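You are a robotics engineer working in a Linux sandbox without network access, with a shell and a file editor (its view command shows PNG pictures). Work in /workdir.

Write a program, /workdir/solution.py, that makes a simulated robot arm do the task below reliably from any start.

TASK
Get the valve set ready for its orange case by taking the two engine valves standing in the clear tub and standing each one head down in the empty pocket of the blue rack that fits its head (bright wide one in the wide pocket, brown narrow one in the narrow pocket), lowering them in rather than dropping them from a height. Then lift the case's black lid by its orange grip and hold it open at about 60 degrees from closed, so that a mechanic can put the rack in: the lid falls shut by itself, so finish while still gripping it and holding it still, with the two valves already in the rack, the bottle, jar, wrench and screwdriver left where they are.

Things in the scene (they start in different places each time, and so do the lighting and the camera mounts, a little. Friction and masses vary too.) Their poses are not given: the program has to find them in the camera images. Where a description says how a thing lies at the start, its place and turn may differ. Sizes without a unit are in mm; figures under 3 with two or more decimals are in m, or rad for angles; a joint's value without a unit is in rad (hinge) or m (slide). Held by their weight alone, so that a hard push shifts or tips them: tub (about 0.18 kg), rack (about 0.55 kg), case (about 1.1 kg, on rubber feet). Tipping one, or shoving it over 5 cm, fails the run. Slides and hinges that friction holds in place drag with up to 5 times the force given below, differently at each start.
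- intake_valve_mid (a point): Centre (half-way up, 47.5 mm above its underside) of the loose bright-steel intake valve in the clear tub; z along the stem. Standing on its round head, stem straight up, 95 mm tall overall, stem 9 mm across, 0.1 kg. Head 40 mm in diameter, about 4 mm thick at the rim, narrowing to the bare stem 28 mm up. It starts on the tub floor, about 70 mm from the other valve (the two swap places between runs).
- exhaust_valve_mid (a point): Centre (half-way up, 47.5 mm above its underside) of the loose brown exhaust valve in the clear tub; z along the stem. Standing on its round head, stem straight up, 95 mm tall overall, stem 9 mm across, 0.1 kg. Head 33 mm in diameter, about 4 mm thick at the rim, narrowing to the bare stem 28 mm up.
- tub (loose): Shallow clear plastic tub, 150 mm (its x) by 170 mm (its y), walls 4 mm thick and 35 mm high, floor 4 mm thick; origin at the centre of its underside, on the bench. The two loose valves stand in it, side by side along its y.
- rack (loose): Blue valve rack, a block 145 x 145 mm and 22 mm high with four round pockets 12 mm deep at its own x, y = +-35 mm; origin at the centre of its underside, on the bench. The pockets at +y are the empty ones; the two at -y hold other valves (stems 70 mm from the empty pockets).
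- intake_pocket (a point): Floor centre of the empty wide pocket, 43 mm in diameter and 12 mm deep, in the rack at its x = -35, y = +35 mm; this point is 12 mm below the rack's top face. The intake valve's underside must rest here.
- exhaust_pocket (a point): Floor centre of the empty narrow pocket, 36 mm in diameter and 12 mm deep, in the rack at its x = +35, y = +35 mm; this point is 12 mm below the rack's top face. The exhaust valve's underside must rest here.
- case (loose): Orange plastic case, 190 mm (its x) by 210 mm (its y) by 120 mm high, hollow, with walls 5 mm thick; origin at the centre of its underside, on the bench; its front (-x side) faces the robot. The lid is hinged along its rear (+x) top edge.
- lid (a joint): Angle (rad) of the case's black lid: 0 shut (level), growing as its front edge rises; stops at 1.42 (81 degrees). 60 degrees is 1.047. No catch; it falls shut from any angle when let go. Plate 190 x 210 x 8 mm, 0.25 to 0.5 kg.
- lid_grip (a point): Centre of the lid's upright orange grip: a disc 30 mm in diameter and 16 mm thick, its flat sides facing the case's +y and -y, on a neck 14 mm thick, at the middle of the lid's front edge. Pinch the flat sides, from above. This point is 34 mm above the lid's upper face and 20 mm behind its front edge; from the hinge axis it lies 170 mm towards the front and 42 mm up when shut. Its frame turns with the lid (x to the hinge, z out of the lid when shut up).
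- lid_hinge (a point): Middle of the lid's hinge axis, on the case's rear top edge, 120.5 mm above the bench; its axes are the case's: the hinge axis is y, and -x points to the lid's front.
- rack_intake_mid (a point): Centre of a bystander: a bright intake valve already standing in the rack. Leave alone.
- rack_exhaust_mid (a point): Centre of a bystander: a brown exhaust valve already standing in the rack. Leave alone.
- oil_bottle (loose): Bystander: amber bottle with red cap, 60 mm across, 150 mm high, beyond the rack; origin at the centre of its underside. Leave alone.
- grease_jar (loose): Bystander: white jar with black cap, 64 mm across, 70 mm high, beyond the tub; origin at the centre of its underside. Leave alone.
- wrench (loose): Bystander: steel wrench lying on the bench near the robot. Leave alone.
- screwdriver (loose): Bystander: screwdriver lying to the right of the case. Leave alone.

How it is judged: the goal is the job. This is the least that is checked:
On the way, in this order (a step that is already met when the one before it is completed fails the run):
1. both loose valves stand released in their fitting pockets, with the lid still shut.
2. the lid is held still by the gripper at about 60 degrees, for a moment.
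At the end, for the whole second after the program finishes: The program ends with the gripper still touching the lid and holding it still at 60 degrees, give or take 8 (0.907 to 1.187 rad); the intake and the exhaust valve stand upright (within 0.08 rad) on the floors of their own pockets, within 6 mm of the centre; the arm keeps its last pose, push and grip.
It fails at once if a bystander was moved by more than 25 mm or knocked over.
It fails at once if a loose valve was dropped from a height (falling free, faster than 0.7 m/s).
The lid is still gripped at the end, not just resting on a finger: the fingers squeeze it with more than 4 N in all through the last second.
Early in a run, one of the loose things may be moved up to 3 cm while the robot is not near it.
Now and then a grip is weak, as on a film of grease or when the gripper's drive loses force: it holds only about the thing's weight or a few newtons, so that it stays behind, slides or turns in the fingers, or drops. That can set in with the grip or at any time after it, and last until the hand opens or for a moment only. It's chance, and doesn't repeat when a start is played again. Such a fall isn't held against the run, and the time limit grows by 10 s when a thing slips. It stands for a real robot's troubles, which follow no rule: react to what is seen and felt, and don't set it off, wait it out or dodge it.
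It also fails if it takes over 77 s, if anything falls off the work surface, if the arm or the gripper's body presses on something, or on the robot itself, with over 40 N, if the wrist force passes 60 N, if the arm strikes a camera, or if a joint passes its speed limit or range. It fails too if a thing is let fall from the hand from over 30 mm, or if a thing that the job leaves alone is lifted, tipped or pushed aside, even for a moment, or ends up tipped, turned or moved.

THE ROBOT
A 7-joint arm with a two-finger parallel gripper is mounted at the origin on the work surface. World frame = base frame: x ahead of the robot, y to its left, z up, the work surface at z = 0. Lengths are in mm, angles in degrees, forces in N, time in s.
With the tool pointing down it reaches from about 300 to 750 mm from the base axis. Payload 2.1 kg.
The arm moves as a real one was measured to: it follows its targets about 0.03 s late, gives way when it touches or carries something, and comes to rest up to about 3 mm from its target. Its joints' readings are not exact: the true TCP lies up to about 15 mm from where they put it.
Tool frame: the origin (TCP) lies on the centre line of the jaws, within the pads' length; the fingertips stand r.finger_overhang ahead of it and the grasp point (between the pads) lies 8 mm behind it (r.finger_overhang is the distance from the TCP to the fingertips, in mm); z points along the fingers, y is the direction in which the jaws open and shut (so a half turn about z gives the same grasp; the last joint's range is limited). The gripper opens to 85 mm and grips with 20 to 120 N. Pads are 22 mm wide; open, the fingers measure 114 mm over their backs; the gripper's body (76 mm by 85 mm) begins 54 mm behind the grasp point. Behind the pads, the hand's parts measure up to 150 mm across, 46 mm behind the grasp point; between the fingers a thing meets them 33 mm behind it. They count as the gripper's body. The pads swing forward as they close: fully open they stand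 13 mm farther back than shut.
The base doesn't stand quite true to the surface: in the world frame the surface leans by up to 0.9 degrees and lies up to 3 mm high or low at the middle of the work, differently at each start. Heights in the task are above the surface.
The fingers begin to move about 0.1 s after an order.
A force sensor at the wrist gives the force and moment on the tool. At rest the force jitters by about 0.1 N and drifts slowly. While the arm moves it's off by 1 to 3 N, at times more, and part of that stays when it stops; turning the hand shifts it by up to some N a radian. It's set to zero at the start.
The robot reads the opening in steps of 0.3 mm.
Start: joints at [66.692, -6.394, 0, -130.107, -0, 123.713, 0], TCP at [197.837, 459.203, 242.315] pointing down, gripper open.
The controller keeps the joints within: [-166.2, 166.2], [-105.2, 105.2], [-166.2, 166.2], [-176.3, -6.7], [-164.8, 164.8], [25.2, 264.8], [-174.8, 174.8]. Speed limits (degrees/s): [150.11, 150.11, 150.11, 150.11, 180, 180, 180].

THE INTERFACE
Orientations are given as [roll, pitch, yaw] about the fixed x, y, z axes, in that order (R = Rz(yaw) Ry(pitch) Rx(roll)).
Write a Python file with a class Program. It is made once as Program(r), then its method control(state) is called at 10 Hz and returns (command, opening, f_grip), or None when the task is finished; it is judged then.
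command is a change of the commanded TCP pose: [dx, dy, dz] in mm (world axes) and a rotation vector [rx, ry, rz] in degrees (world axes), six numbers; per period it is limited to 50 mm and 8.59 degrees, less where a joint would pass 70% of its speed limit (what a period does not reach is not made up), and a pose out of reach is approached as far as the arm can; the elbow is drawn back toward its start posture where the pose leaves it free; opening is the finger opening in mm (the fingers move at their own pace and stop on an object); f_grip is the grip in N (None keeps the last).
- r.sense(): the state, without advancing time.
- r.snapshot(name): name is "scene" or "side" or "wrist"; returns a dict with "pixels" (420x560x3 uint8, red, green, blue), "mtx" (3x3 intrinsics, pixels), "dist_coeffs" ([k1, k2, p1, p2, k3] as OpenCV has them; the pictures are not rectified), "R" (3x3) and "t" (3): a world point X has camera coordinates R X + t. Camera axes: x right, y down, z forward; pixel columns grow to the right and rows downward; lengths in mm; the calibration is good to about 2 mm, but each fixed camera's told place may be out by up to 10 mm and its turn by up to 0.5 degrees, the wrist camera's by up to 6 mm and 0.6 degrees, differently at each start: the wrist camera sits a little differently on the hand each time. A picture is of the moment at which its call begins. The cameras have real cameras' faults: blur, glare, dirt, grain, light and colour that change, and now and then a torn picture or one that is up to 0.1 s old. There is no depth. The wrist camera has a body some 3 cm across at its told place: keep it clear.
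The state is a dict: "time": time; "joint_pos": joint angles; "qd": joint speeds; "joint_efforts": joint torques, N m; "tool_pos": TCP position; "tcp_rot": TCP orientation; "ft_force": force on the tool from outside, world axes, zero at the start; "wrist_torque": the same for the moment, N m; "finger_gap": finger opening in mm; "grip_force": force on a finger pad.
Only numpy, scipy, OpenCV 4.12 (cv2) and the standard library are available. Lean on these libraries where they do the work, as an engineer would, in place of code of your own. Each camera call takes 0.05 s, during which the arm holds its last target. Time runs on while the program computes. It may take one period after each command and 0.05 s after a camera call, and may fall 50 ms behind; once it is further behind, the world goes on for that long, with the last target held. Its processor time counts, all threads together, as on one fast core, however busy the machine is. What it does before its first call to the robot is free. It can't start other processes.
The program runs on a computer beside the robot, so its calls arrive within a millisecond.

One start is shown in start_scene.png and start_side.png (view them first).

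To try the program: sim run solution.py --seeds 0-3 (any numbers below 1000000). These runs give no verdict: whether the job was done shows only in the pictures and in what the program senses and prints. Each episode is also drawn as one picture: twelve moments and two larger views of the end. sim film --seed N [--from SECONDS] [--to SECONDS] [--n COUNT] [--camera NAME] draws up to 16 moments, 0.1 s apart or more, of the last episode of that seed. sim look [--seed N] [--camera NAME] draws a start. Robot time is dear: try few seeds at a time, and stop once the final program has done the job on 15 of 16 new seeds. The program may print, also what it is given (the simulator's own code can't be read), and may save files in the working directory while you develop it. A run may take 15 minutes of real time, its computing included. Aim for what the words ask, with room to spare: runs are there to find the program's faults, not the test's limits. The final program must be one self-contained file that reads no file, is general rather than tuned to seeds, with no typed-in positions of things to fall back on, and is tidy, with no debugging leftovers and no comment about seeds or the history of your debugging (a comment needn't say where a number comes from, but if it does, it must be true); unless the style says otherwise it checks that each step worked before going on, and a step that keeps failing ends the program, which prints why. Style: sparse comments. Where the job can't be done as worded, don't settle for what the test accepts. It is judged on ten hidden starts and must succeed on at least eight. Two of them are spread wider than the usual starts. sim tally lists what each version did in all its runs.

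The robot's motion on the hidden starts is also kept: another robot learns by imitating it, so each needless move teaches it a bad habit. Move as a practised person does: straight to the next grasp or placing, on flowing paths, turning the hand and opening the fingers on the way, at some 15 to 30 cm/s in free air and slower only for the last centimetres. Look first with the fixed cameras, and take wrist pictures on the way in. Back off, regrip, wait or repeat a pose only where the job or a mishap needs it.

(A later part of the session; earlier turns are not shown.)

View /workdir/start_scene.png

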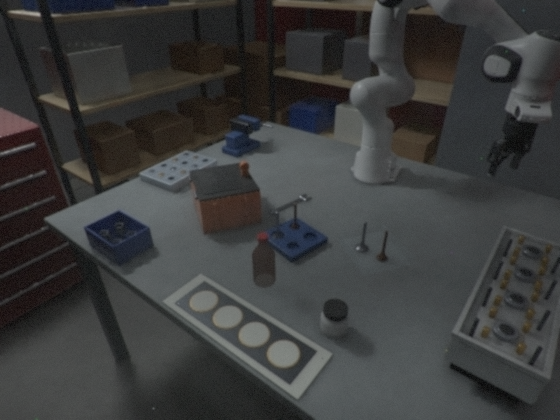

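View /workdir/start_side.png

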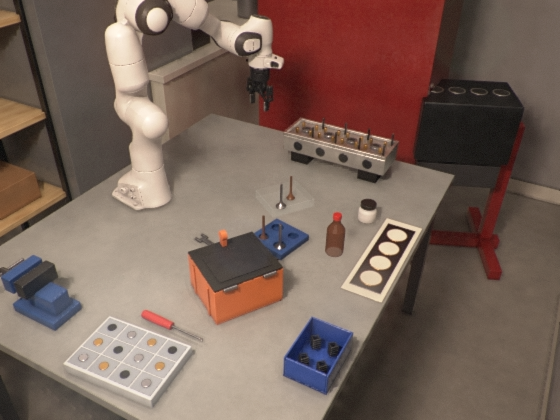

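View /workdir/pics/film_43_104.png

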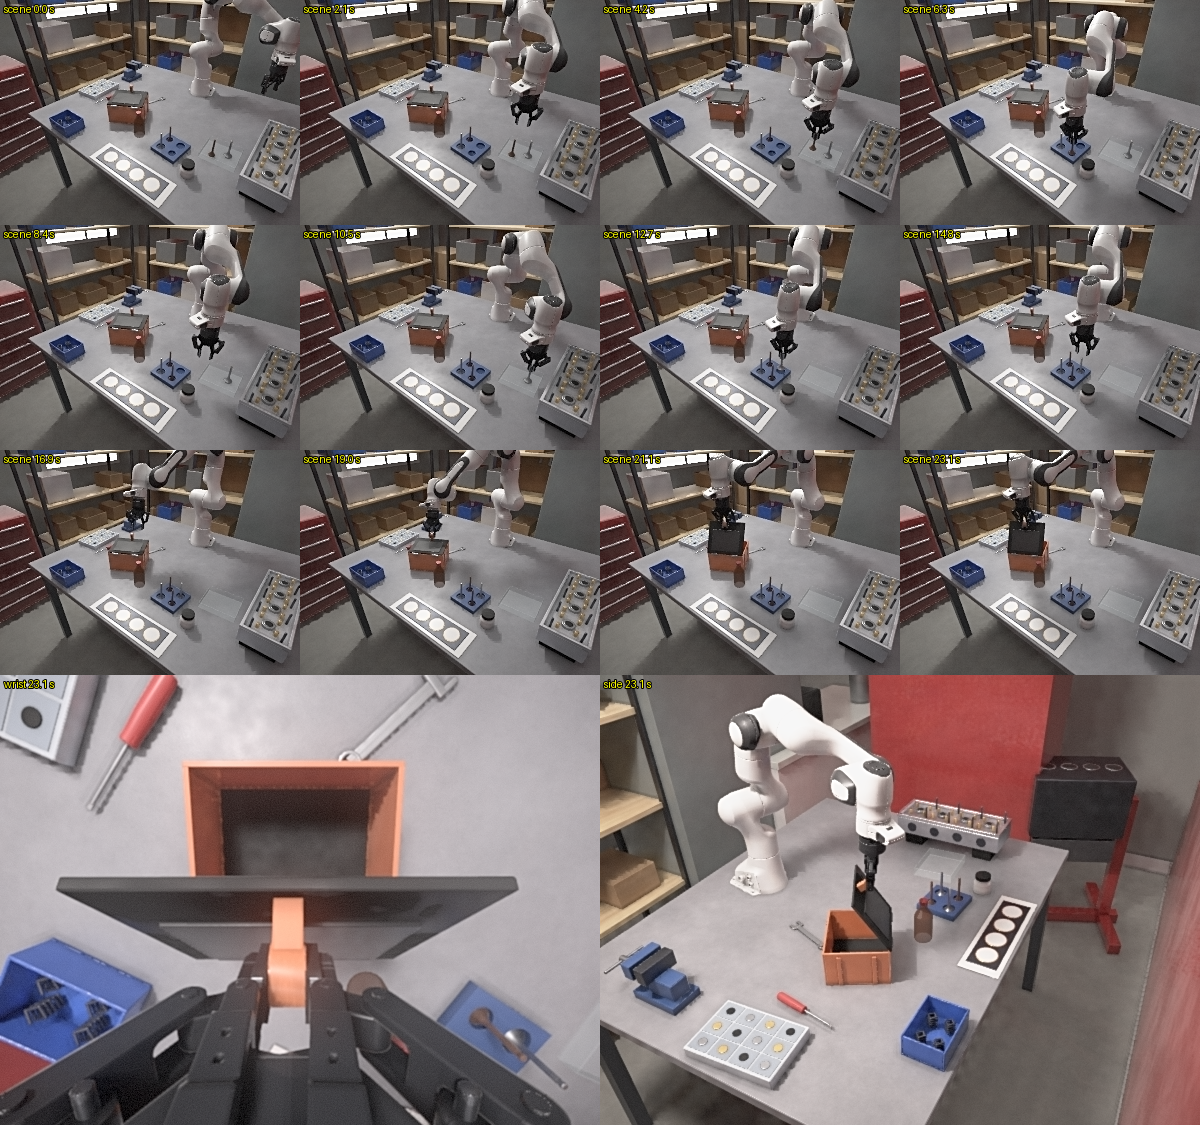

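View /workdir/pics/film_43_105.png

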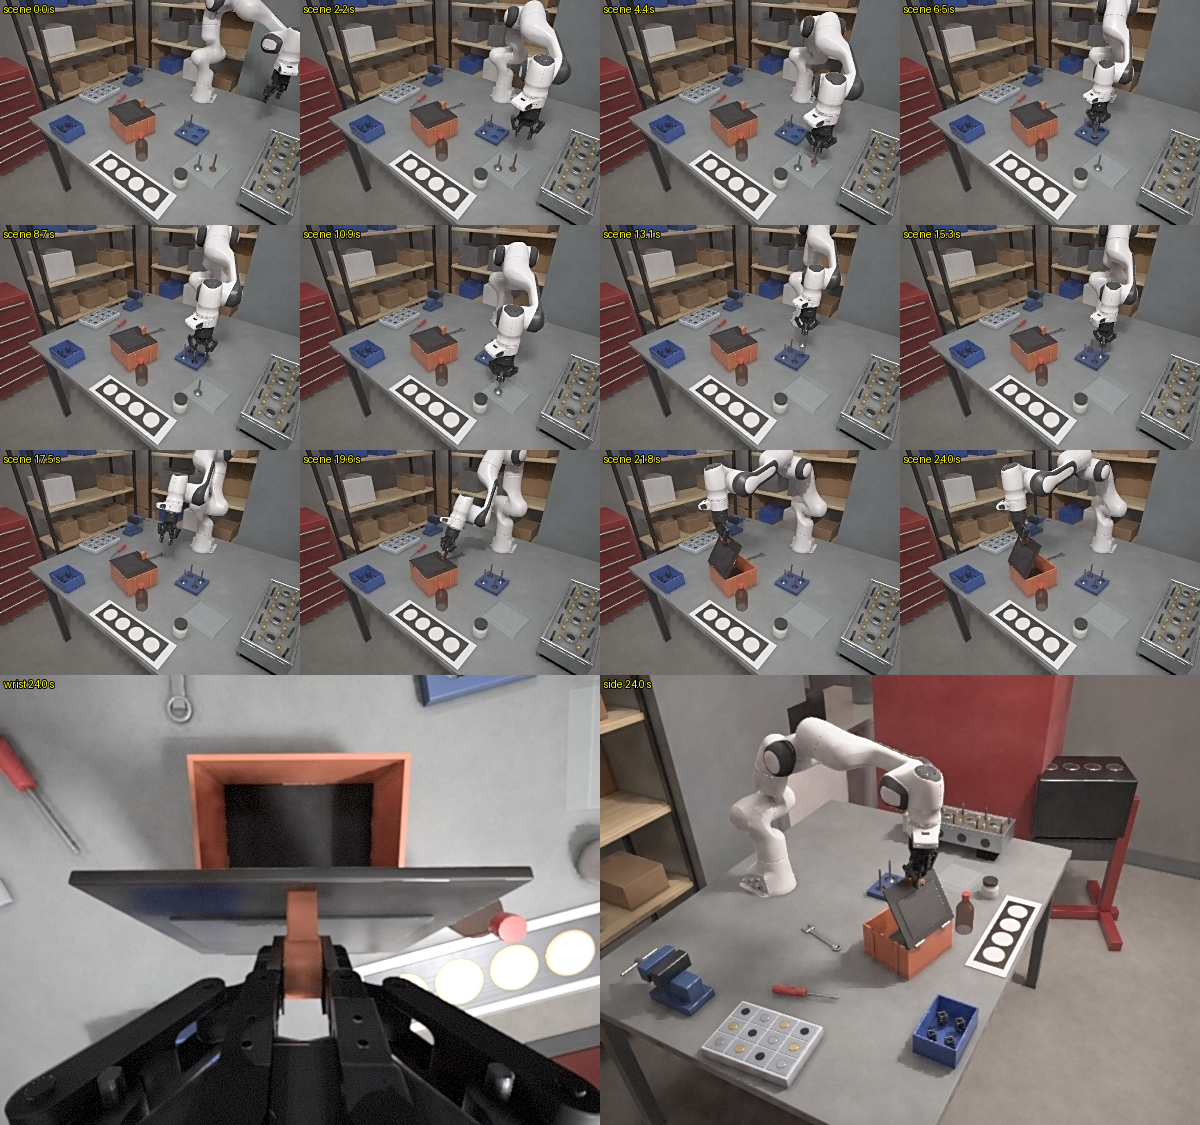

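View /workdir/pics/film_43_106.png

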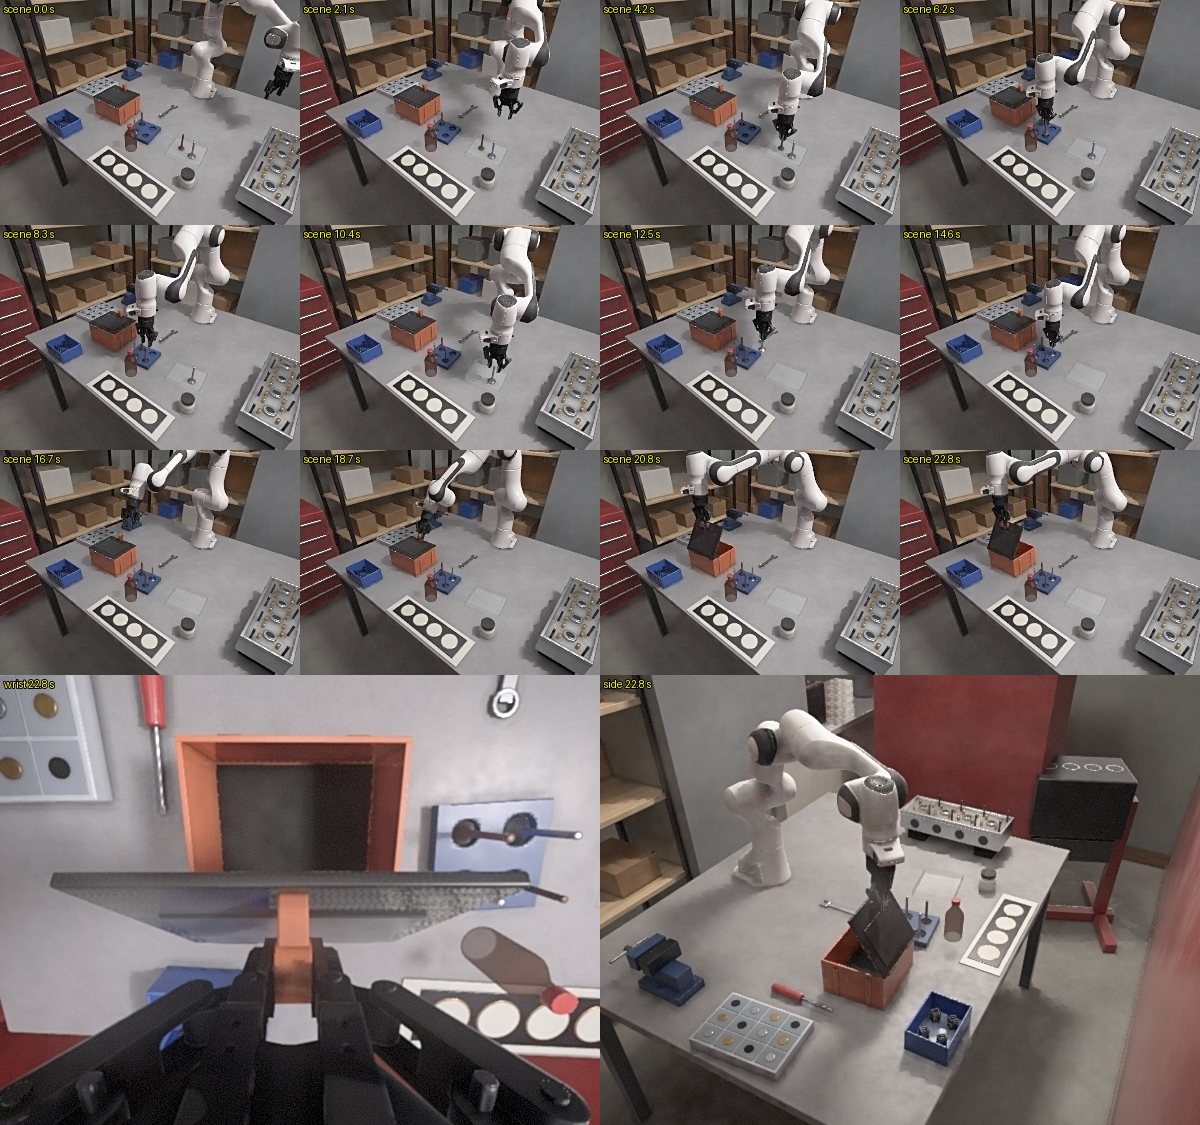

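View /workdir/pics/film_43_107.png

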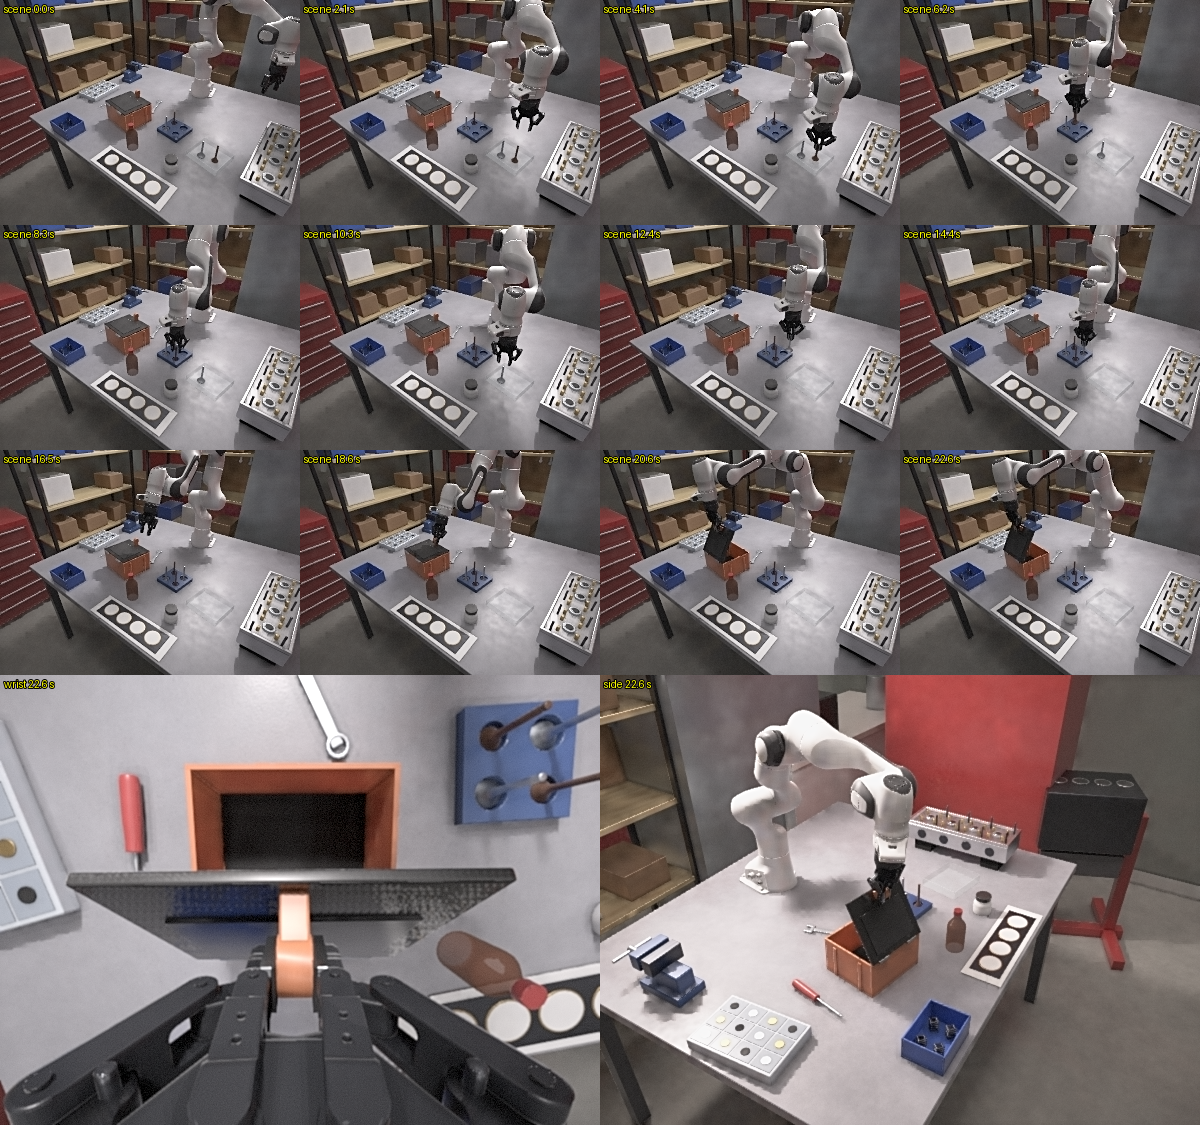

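```bash
cd /workdir && sim run solution.py --seeds 108-111
```

```text
seed 108: ran (22.51 s, 0.06 s of it while the program computed)
  peaks (forces smoothed over 0.04 s; joint_speed as a share of its limit): {'wrist_N': 6.03, 'joint_speed': 0.39}
  printed:
    Both valves are in the rack and the lid is held at 57 degrees.
seed 109: ran (23.1 s, 0.05 s of it while the program computed)
  peaks (forces smoothed over 0.04 s; joint_speed as a share of its limit): {'wrist_N': 5.36, 'joint_speed': 0.28}
  printed:
    Both valves are in the rack and the lid is held at 61 degrees.
seed 110: ran (22.55 s)
  peaks (forces smoothed over 0.04 s; joint_speed as a share of its limit): {'wrist_N': 5.86, 'joint_speed': 0.36}
  printed:
    Both valves are in the rack and the lid is held at 60 degrees.
seed 111: ran (23.4 s, 0.15 s of it while the program computed)
  peaks (forces smoothed over 0.04 s; joint_speed as a share of its limit): {'wrist_N': 5.62, 'joint_speed': 0.39}
  printed:
    Both valves are in the rack and the lid is held at 60 degrees.
seed 108 drawn, picture: /workdir/pics/film_47_108.png
seed 109 drawn, picture: /workdir/pics/film_47_109.png
seed 110 drawn, picture: /workdir/pics/film_47_110.png
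seed 111 drawn, picture: /workdir/pics/film_47_111.png
4 run
```

View /workdir/pics/film_47_108.png

View /workdir/pics/film_47_109.png

View /workdir/pics/film_47_110.png

View /workdir/pics/film_47_111.png

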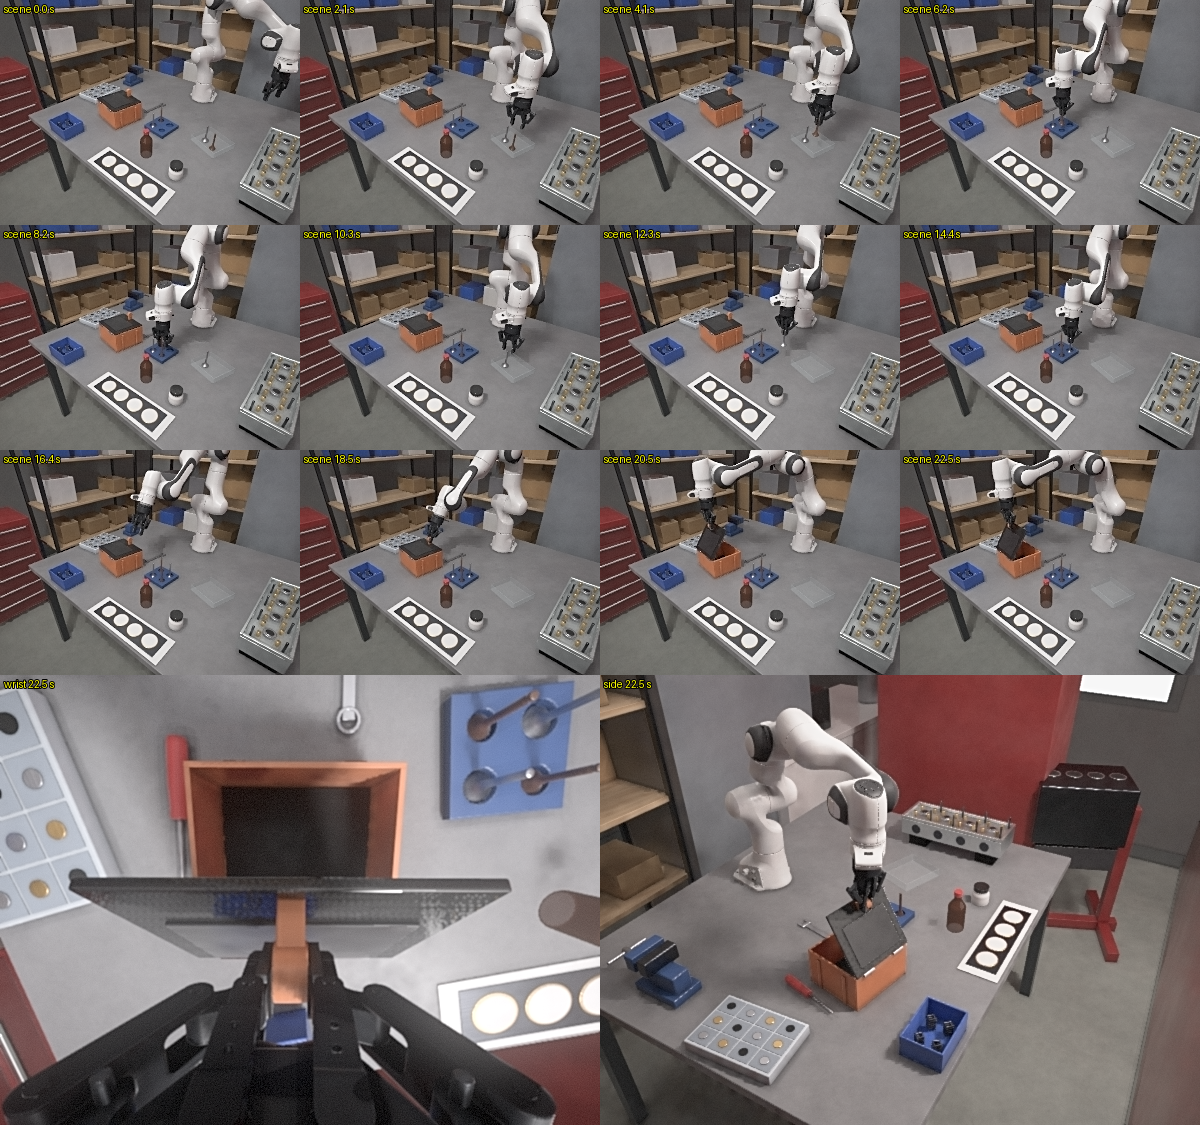

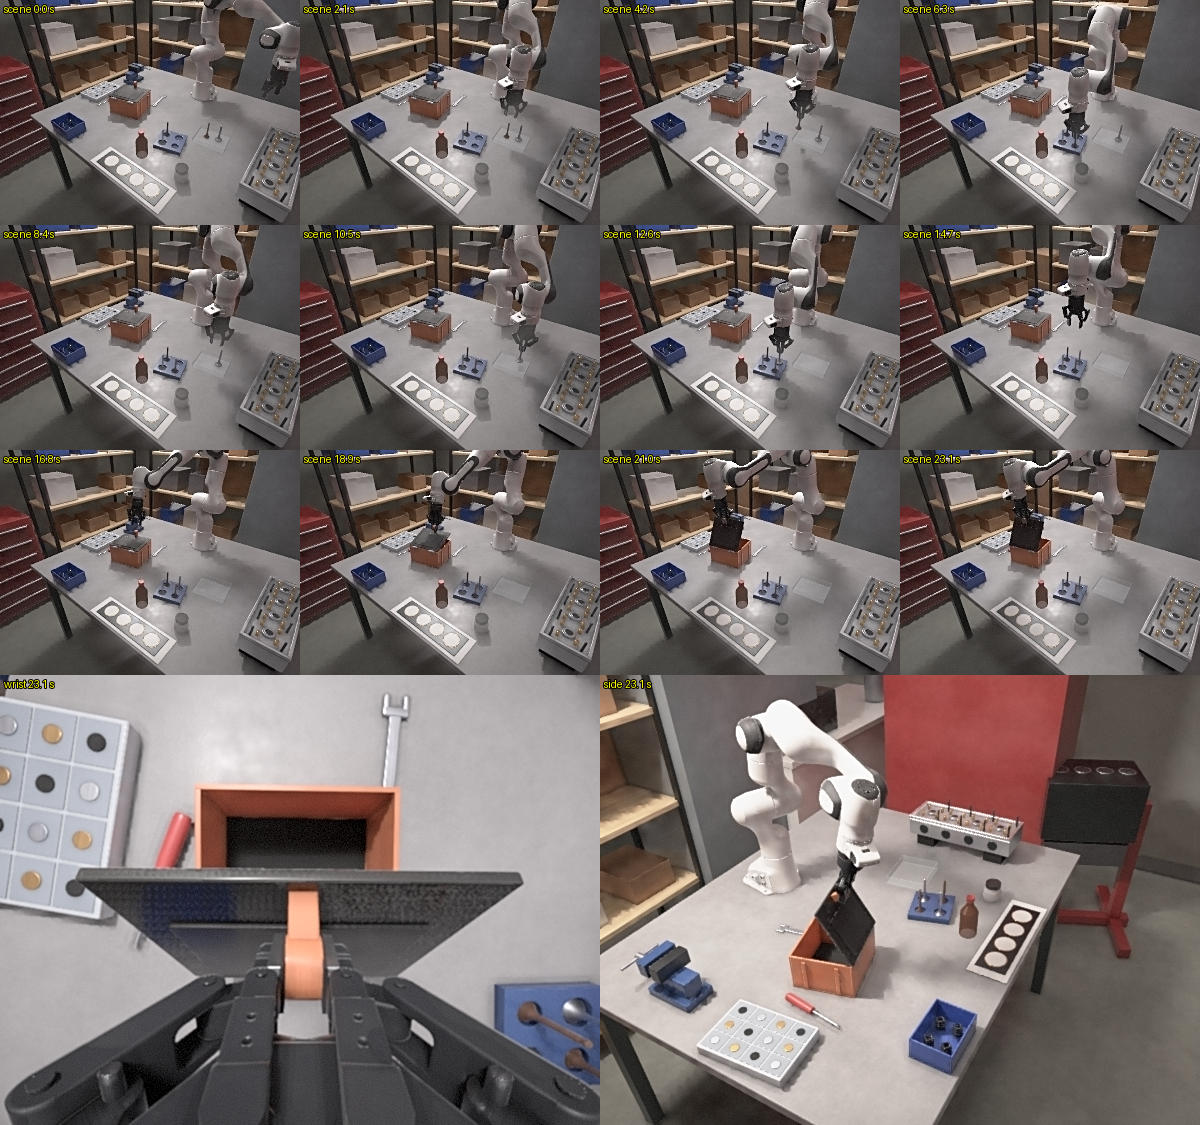

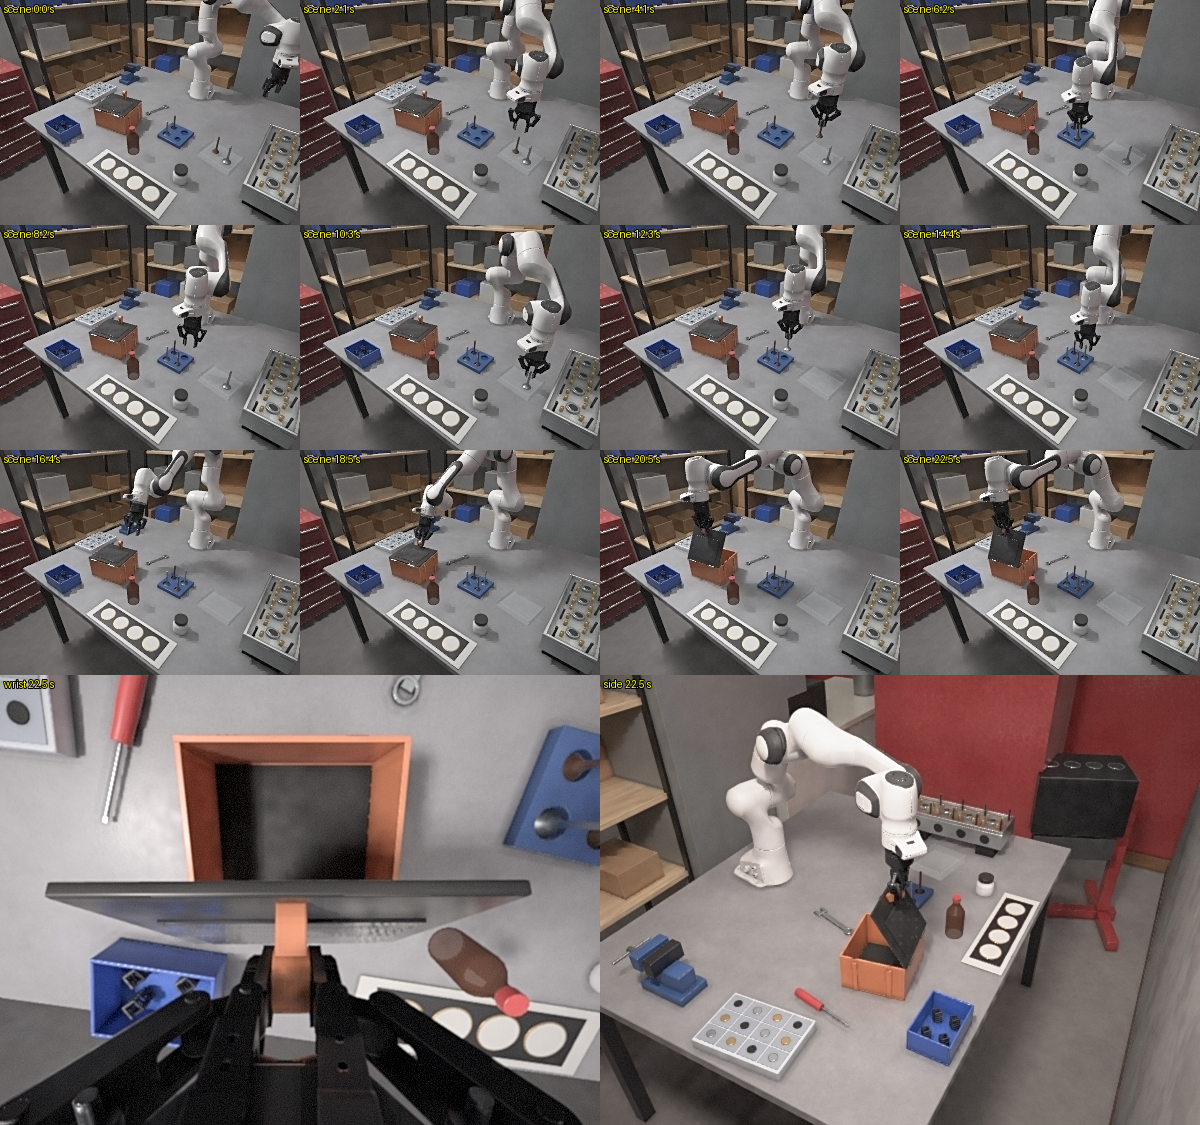

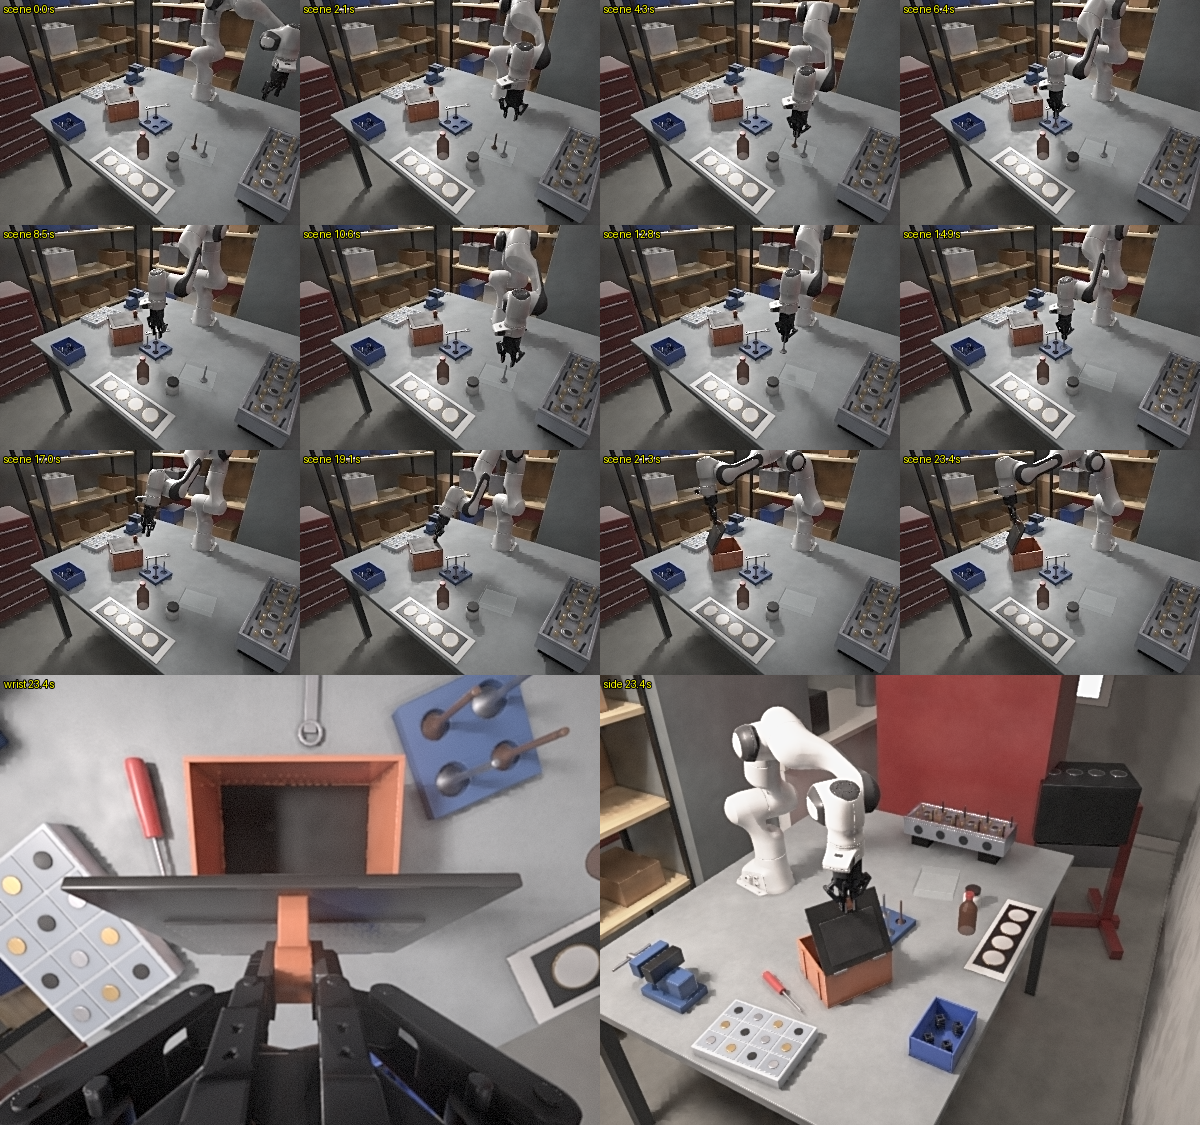

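```bash
cd /workdir && sim run solution.py --seeds 112-115
```

```text
seed 112: ran (22.22 s, 0.17 s of it while the program computed)
  peaks (forces smoothed over 0.04 s; joint_speed as a share of its limit): {'wrist_N': 5.22, 'joint_speed': 0.39}
  printed:
    Both valves are in the rack and the lid is held at 60 degrees.
seed 113: ran (22.06 s, 0.11 s of it while the program computed)
  peaks (forces smoothed over 0.04 s; joint_speed as a share of its limit): {'wrist_N': 6.4, 'joint_speed': 0.5}
  printed:
    Both valves are in the rack and the lid is held at 60 degrees.
seed 114: ran (25.35 s, 0.15 s of it while the program computed)
  peaks (forces smoothed over 0.04 s; joint_speed as a share of its limit): {'wrist_N': 5.16, 'joint_speed': 0.43}
  printed:
    Trouble setting the intake valve: it slipped out of the fingers
    Both valves are in the rack and the lid is held at 59 degrees.
seed 115: ran (23.35 s, 0.1 s of it while the program computed)
  peaks (forces smoothed over 0.04 s; joint_speed as a share of its limit): {'wrist_N': 5.09, 'joint_speed': 0.4}
  printed:
    Both valves are in the rack and the lid is held at 58 degrees.
seed 112 drawn, picture: /workdir/pics/film_51_112.png
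seed 113 drawn, picture: /workdir/pics/film_51_113.png
seed 114 drawn, picture: /workdir/pics/film_51_114.png
seed 115 drawn, picture: /workdir/pics/film_51_115.png
4 run
```

View /workdir/pics/film_51_112.png

View /workdir/pics/film_51_113.png

View /workdir/pics/film_51_114.png

View /workdir/pics/film_51_115.png

```bash
cd /workdir && sim film --seed 114 --from 9.5 --to 17 --n 16 --camera wrist; sim tally
```

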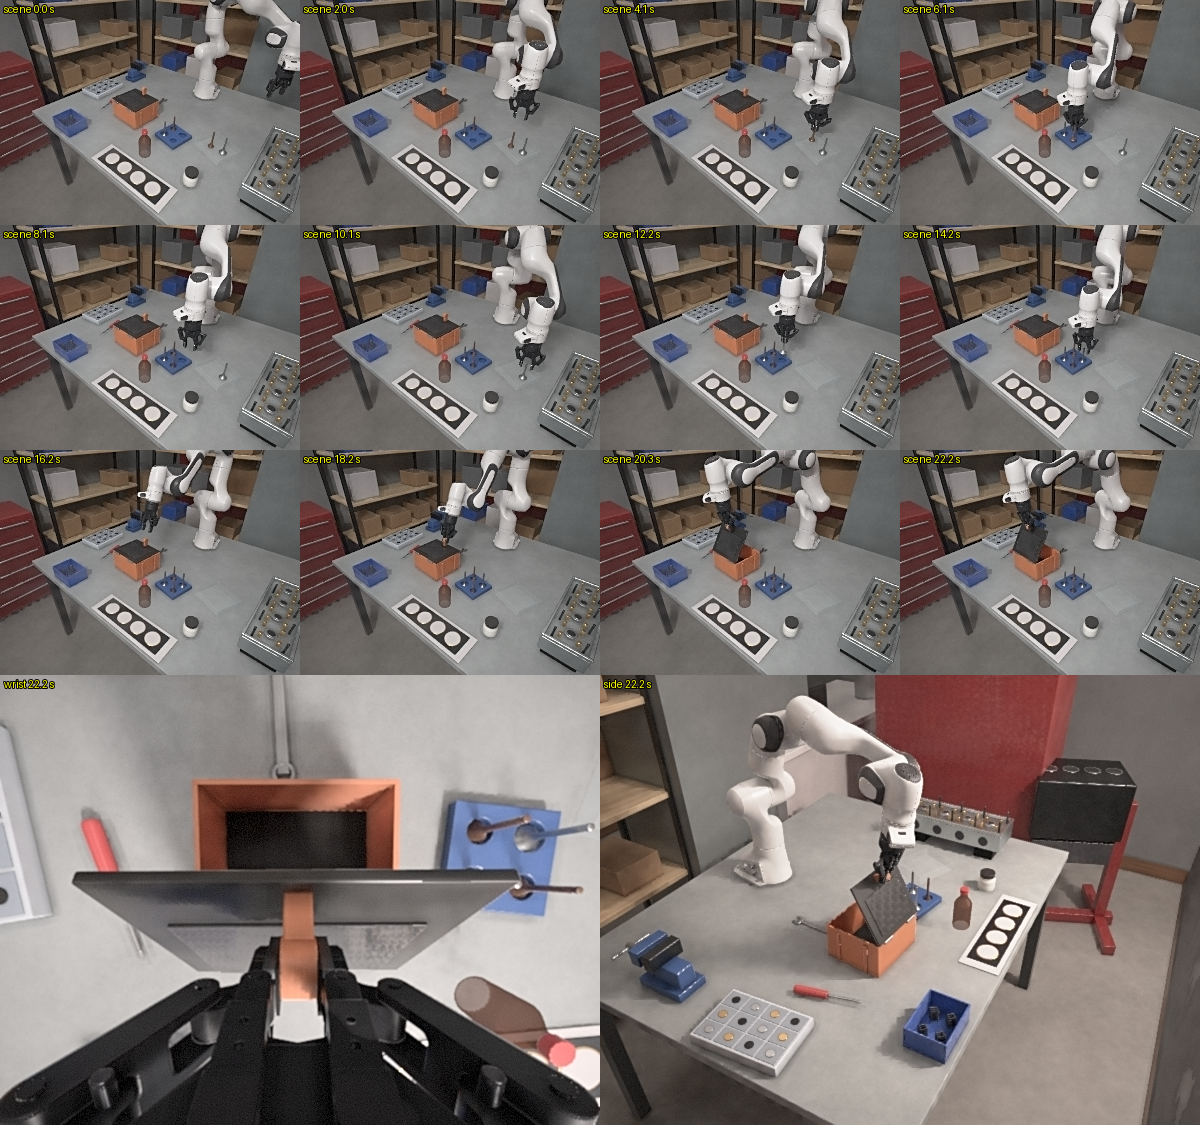

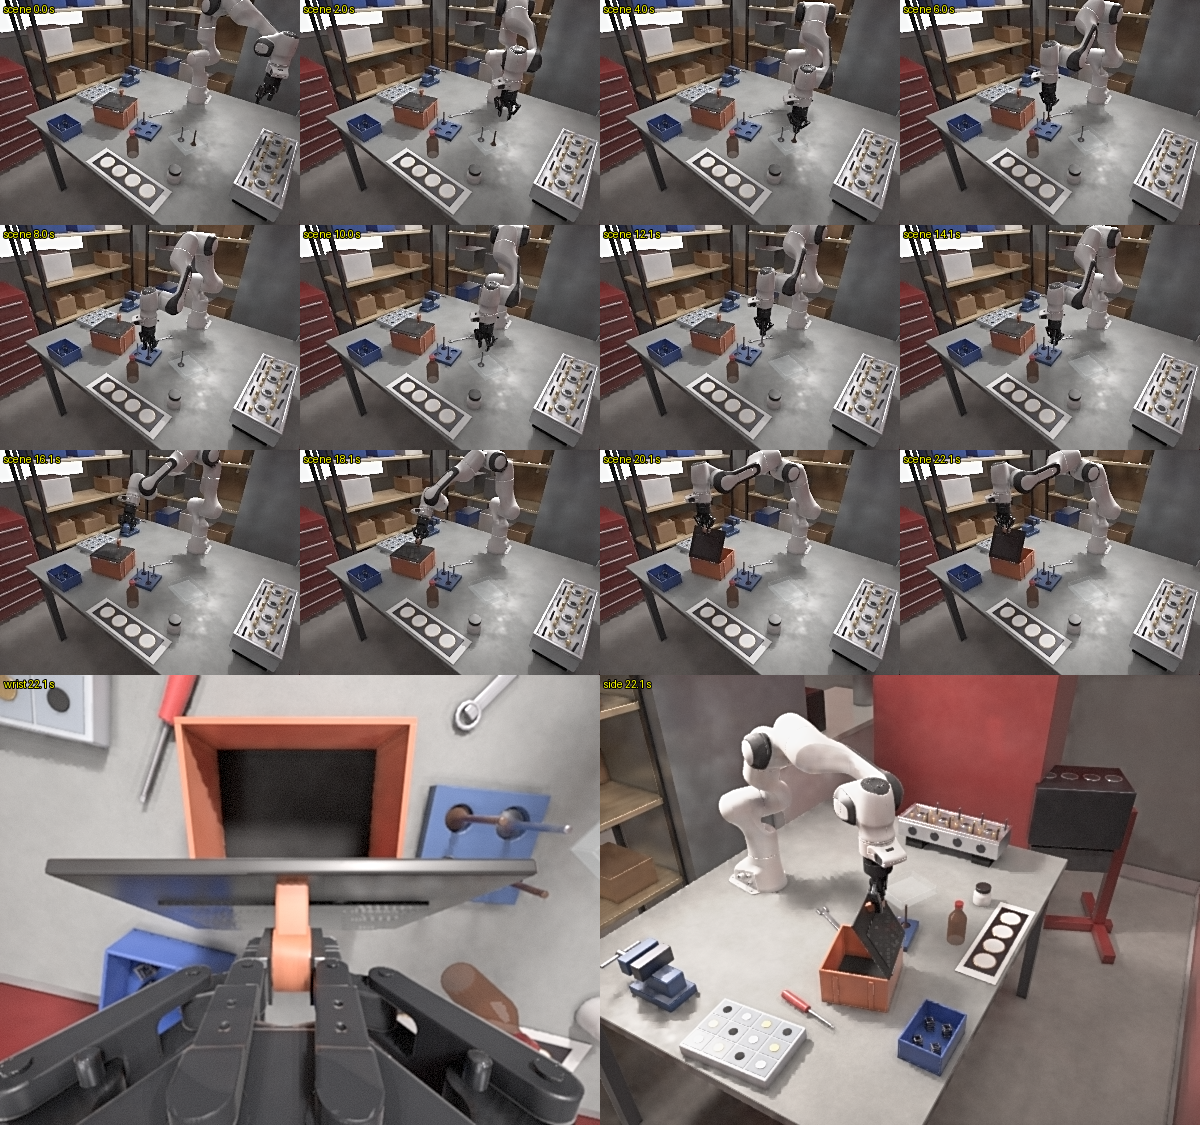

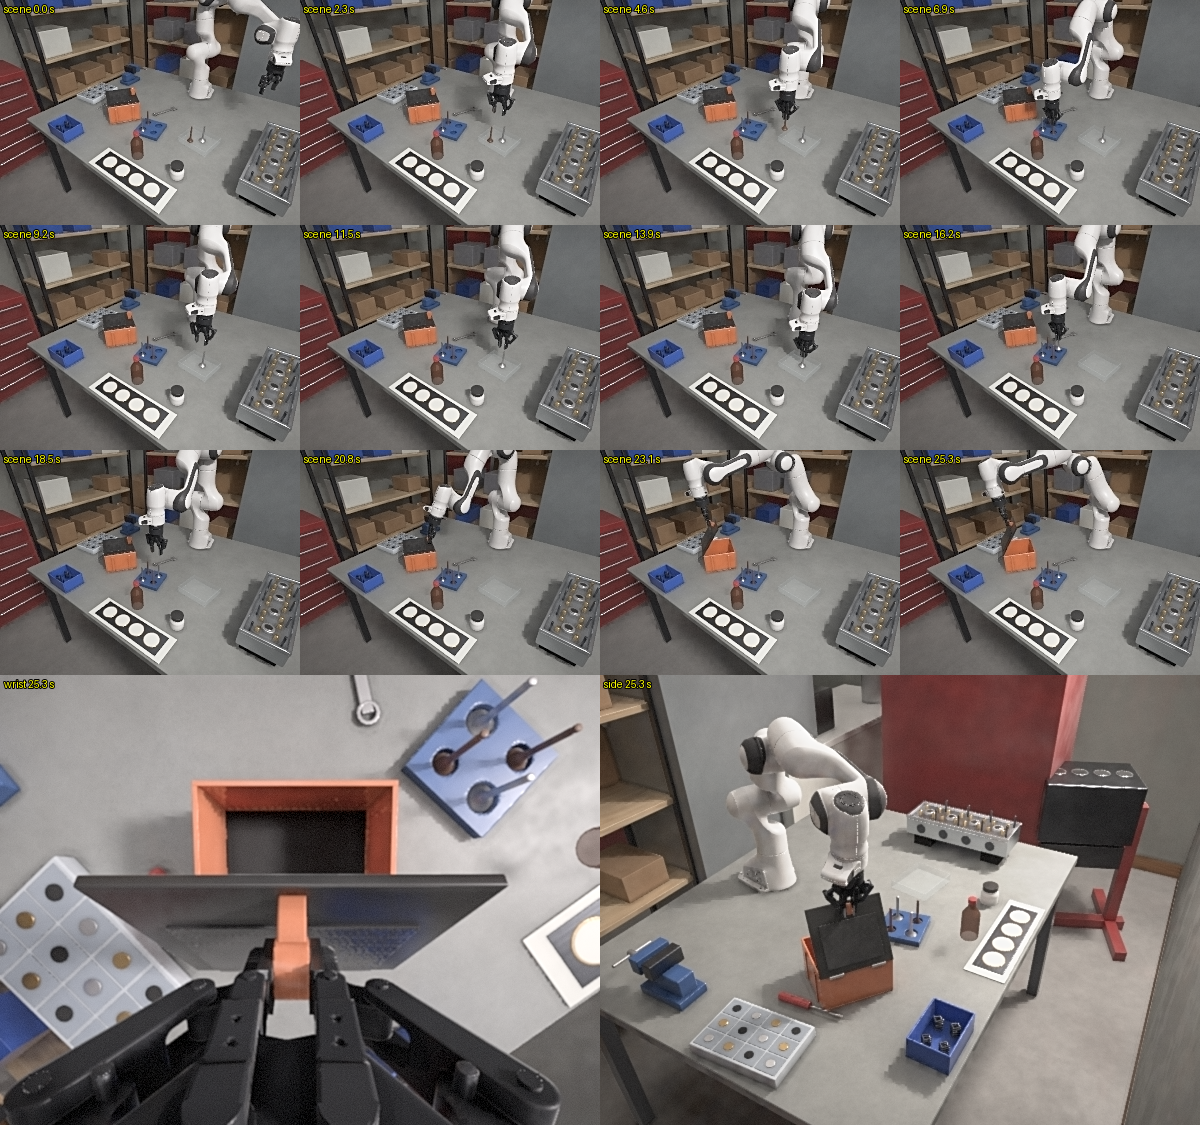

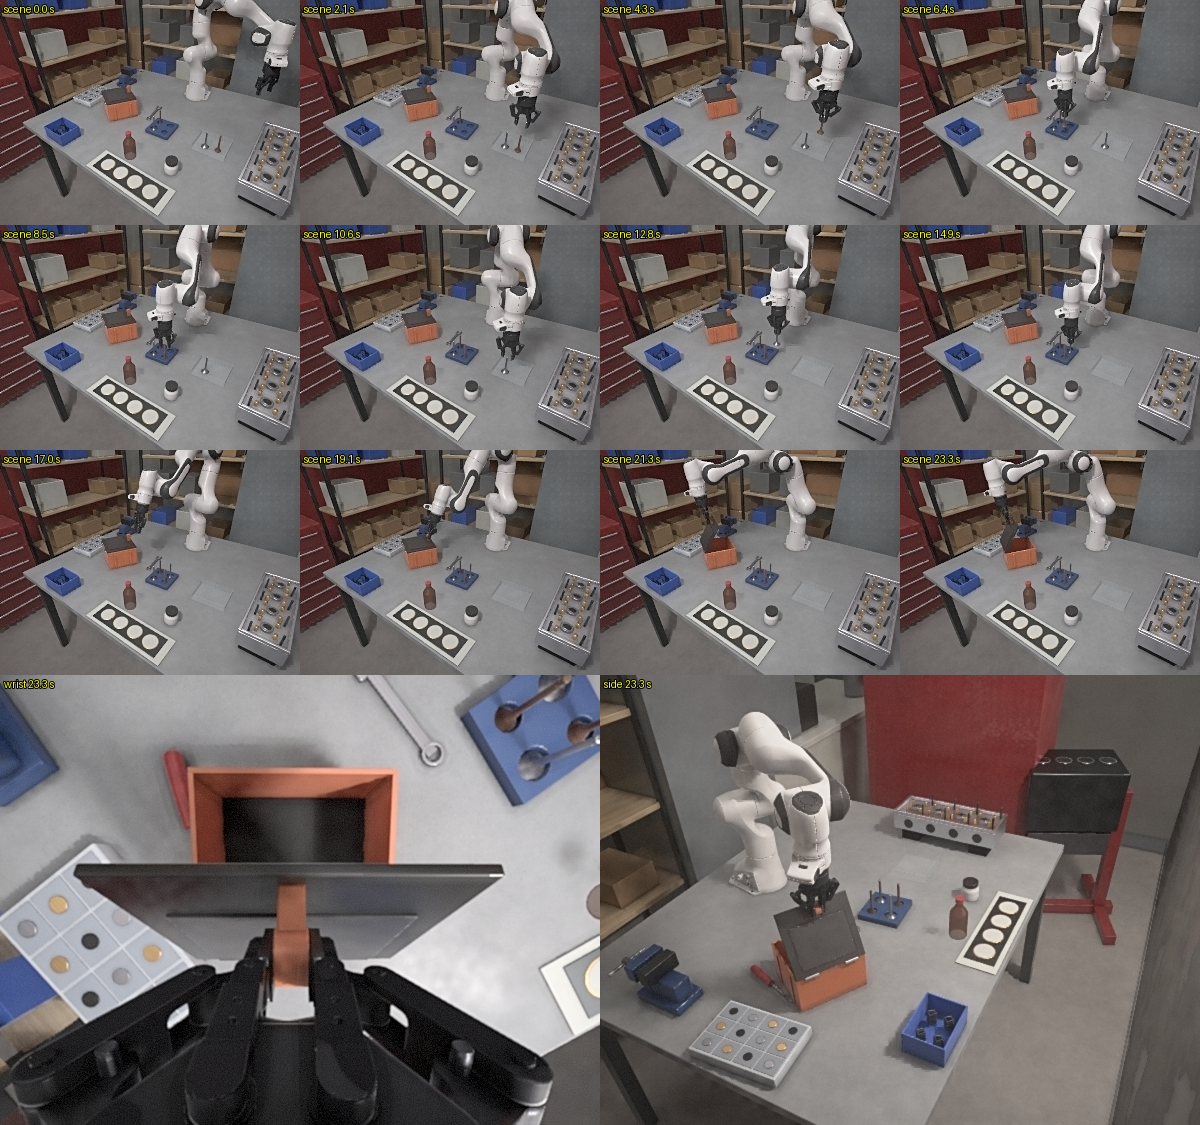

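```text
picture: /workdir/pics/part_1_114.png
versions 1-11: 23 runs
version 12, dev_20.py: 1 runs, on seeds 20; peak wrist force 27 N, highest fall 61 mm, largest shift of a thing to be left alone 11 mm
version 13, dev_20.py: 1 runs, on seeds 20; peak wrist force 8 N, highest fall 61 mm, largest shift of a thing to be left alone 8 mm
version 14, dev_20.py: 1 runs, on seeds 20; peak wrist force 9 N, highest fall 47 mm, largest shift of a thing to be left alone 3 mm
version 15, dev.py: 2 runs, on seeds 4-5; peak wrist force 6 N, highest fall 0 mm, largest shift of a thing to be left alone 0 mm
version 16, dev_20.py: 1 runs, on seeds 20; peak wrist force 8 N, highest fall 35 mm, largest shift of a thing to be left alone 0 mm
version 17, dev_31.py: 1 runs, on seeds 31; peak wrist force 5 N, highest fall 48 mm, largest shift of a thing to be left alone 0 mm
version 18, devl.py: 1 runs, on seeds 30; peak wrist force 14 N, highest fall 17 mm, largest shift of a thing to be left alone 0 mm
version 19, dev_32.py: 1 runs, on seeds 32; peak wrist force 6 N, highest fall 72 mm, largest shift of a thing to be left alone 78 mm
version 20, devl.py: 1 runs, on seeds 30; peak wrist force 5 N, highest fall 0 mm, largest shift of a thing to be left alone 0 mm
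version 21, dev2.py: 1 runs, on seeds 33; peak wrist force 3 N, highest fall 0 mm, largest shift of a thing to be left alone 2 mm
version 22, dev_32.py: 1 runs, on seeds 32; peak wrist force 8 N, highest fall 54 mm, largest shift of a thing to be left alone 0 mm
version 23, solution.py as it stands: 16 runs, on seeds 100-115; peak wrist force 7 N, highest fall 0 mm, largest shift of a thing to be left alone 0 mm
```

View /workdir/pics/part_1_114.png

```bash
cd /workdir && grep -n '#' solution.py; grep -n 'print(\|open(\|import ' solution.py; sim tally --help 2>&1 | head -5
```

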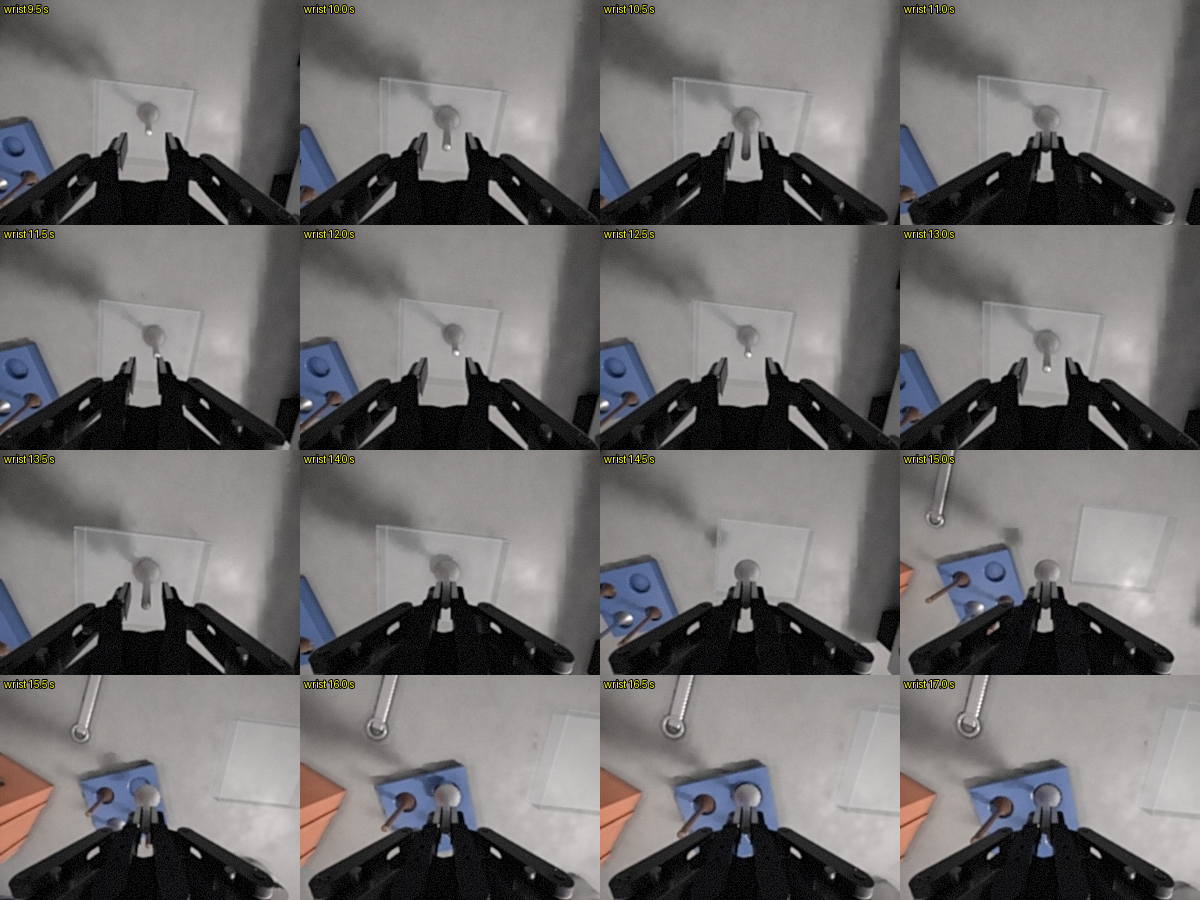

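```text
17:RIM_SHORTFALL = 0.42  # a head's outline looks this much smaller than its radius
25:BROWN, BLUE = 0.13, -0.35  # log of red over blue, the bench being 0
30:# ---------------------------------------------------------------- geometry
96:# ---------------------------------------------------------------- pictures
173:# ---------------------------------------------------------------- coarse search by colour
245:# ---------------------------------------------------------------- fine fit to edges
507:# ---------------------------------------------------------------- a valve that has fallen
621:# ---------------------------------------------------------------- motion
708:# ---------------------------------------------------------------- the job
781:    # ---- valves
1045:    # ---- a valve that has fallen
1203:    # ---- lid
2:import copy
3:from collections import namedtuple
4:from functools import partial
6:import cv2
7:import numpy as np
8:from scipy.spatial.transform import Rotation
726:            print(f"Stopped: {failure}")
758:                print(f"Trouble {what}: {mishap}")
1294:                print(f"Both valves are in the rack and the lid is held at {angle:.0f} degrees.")
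usage: sim tally [-h] [program]

positional arguments:
  program
```

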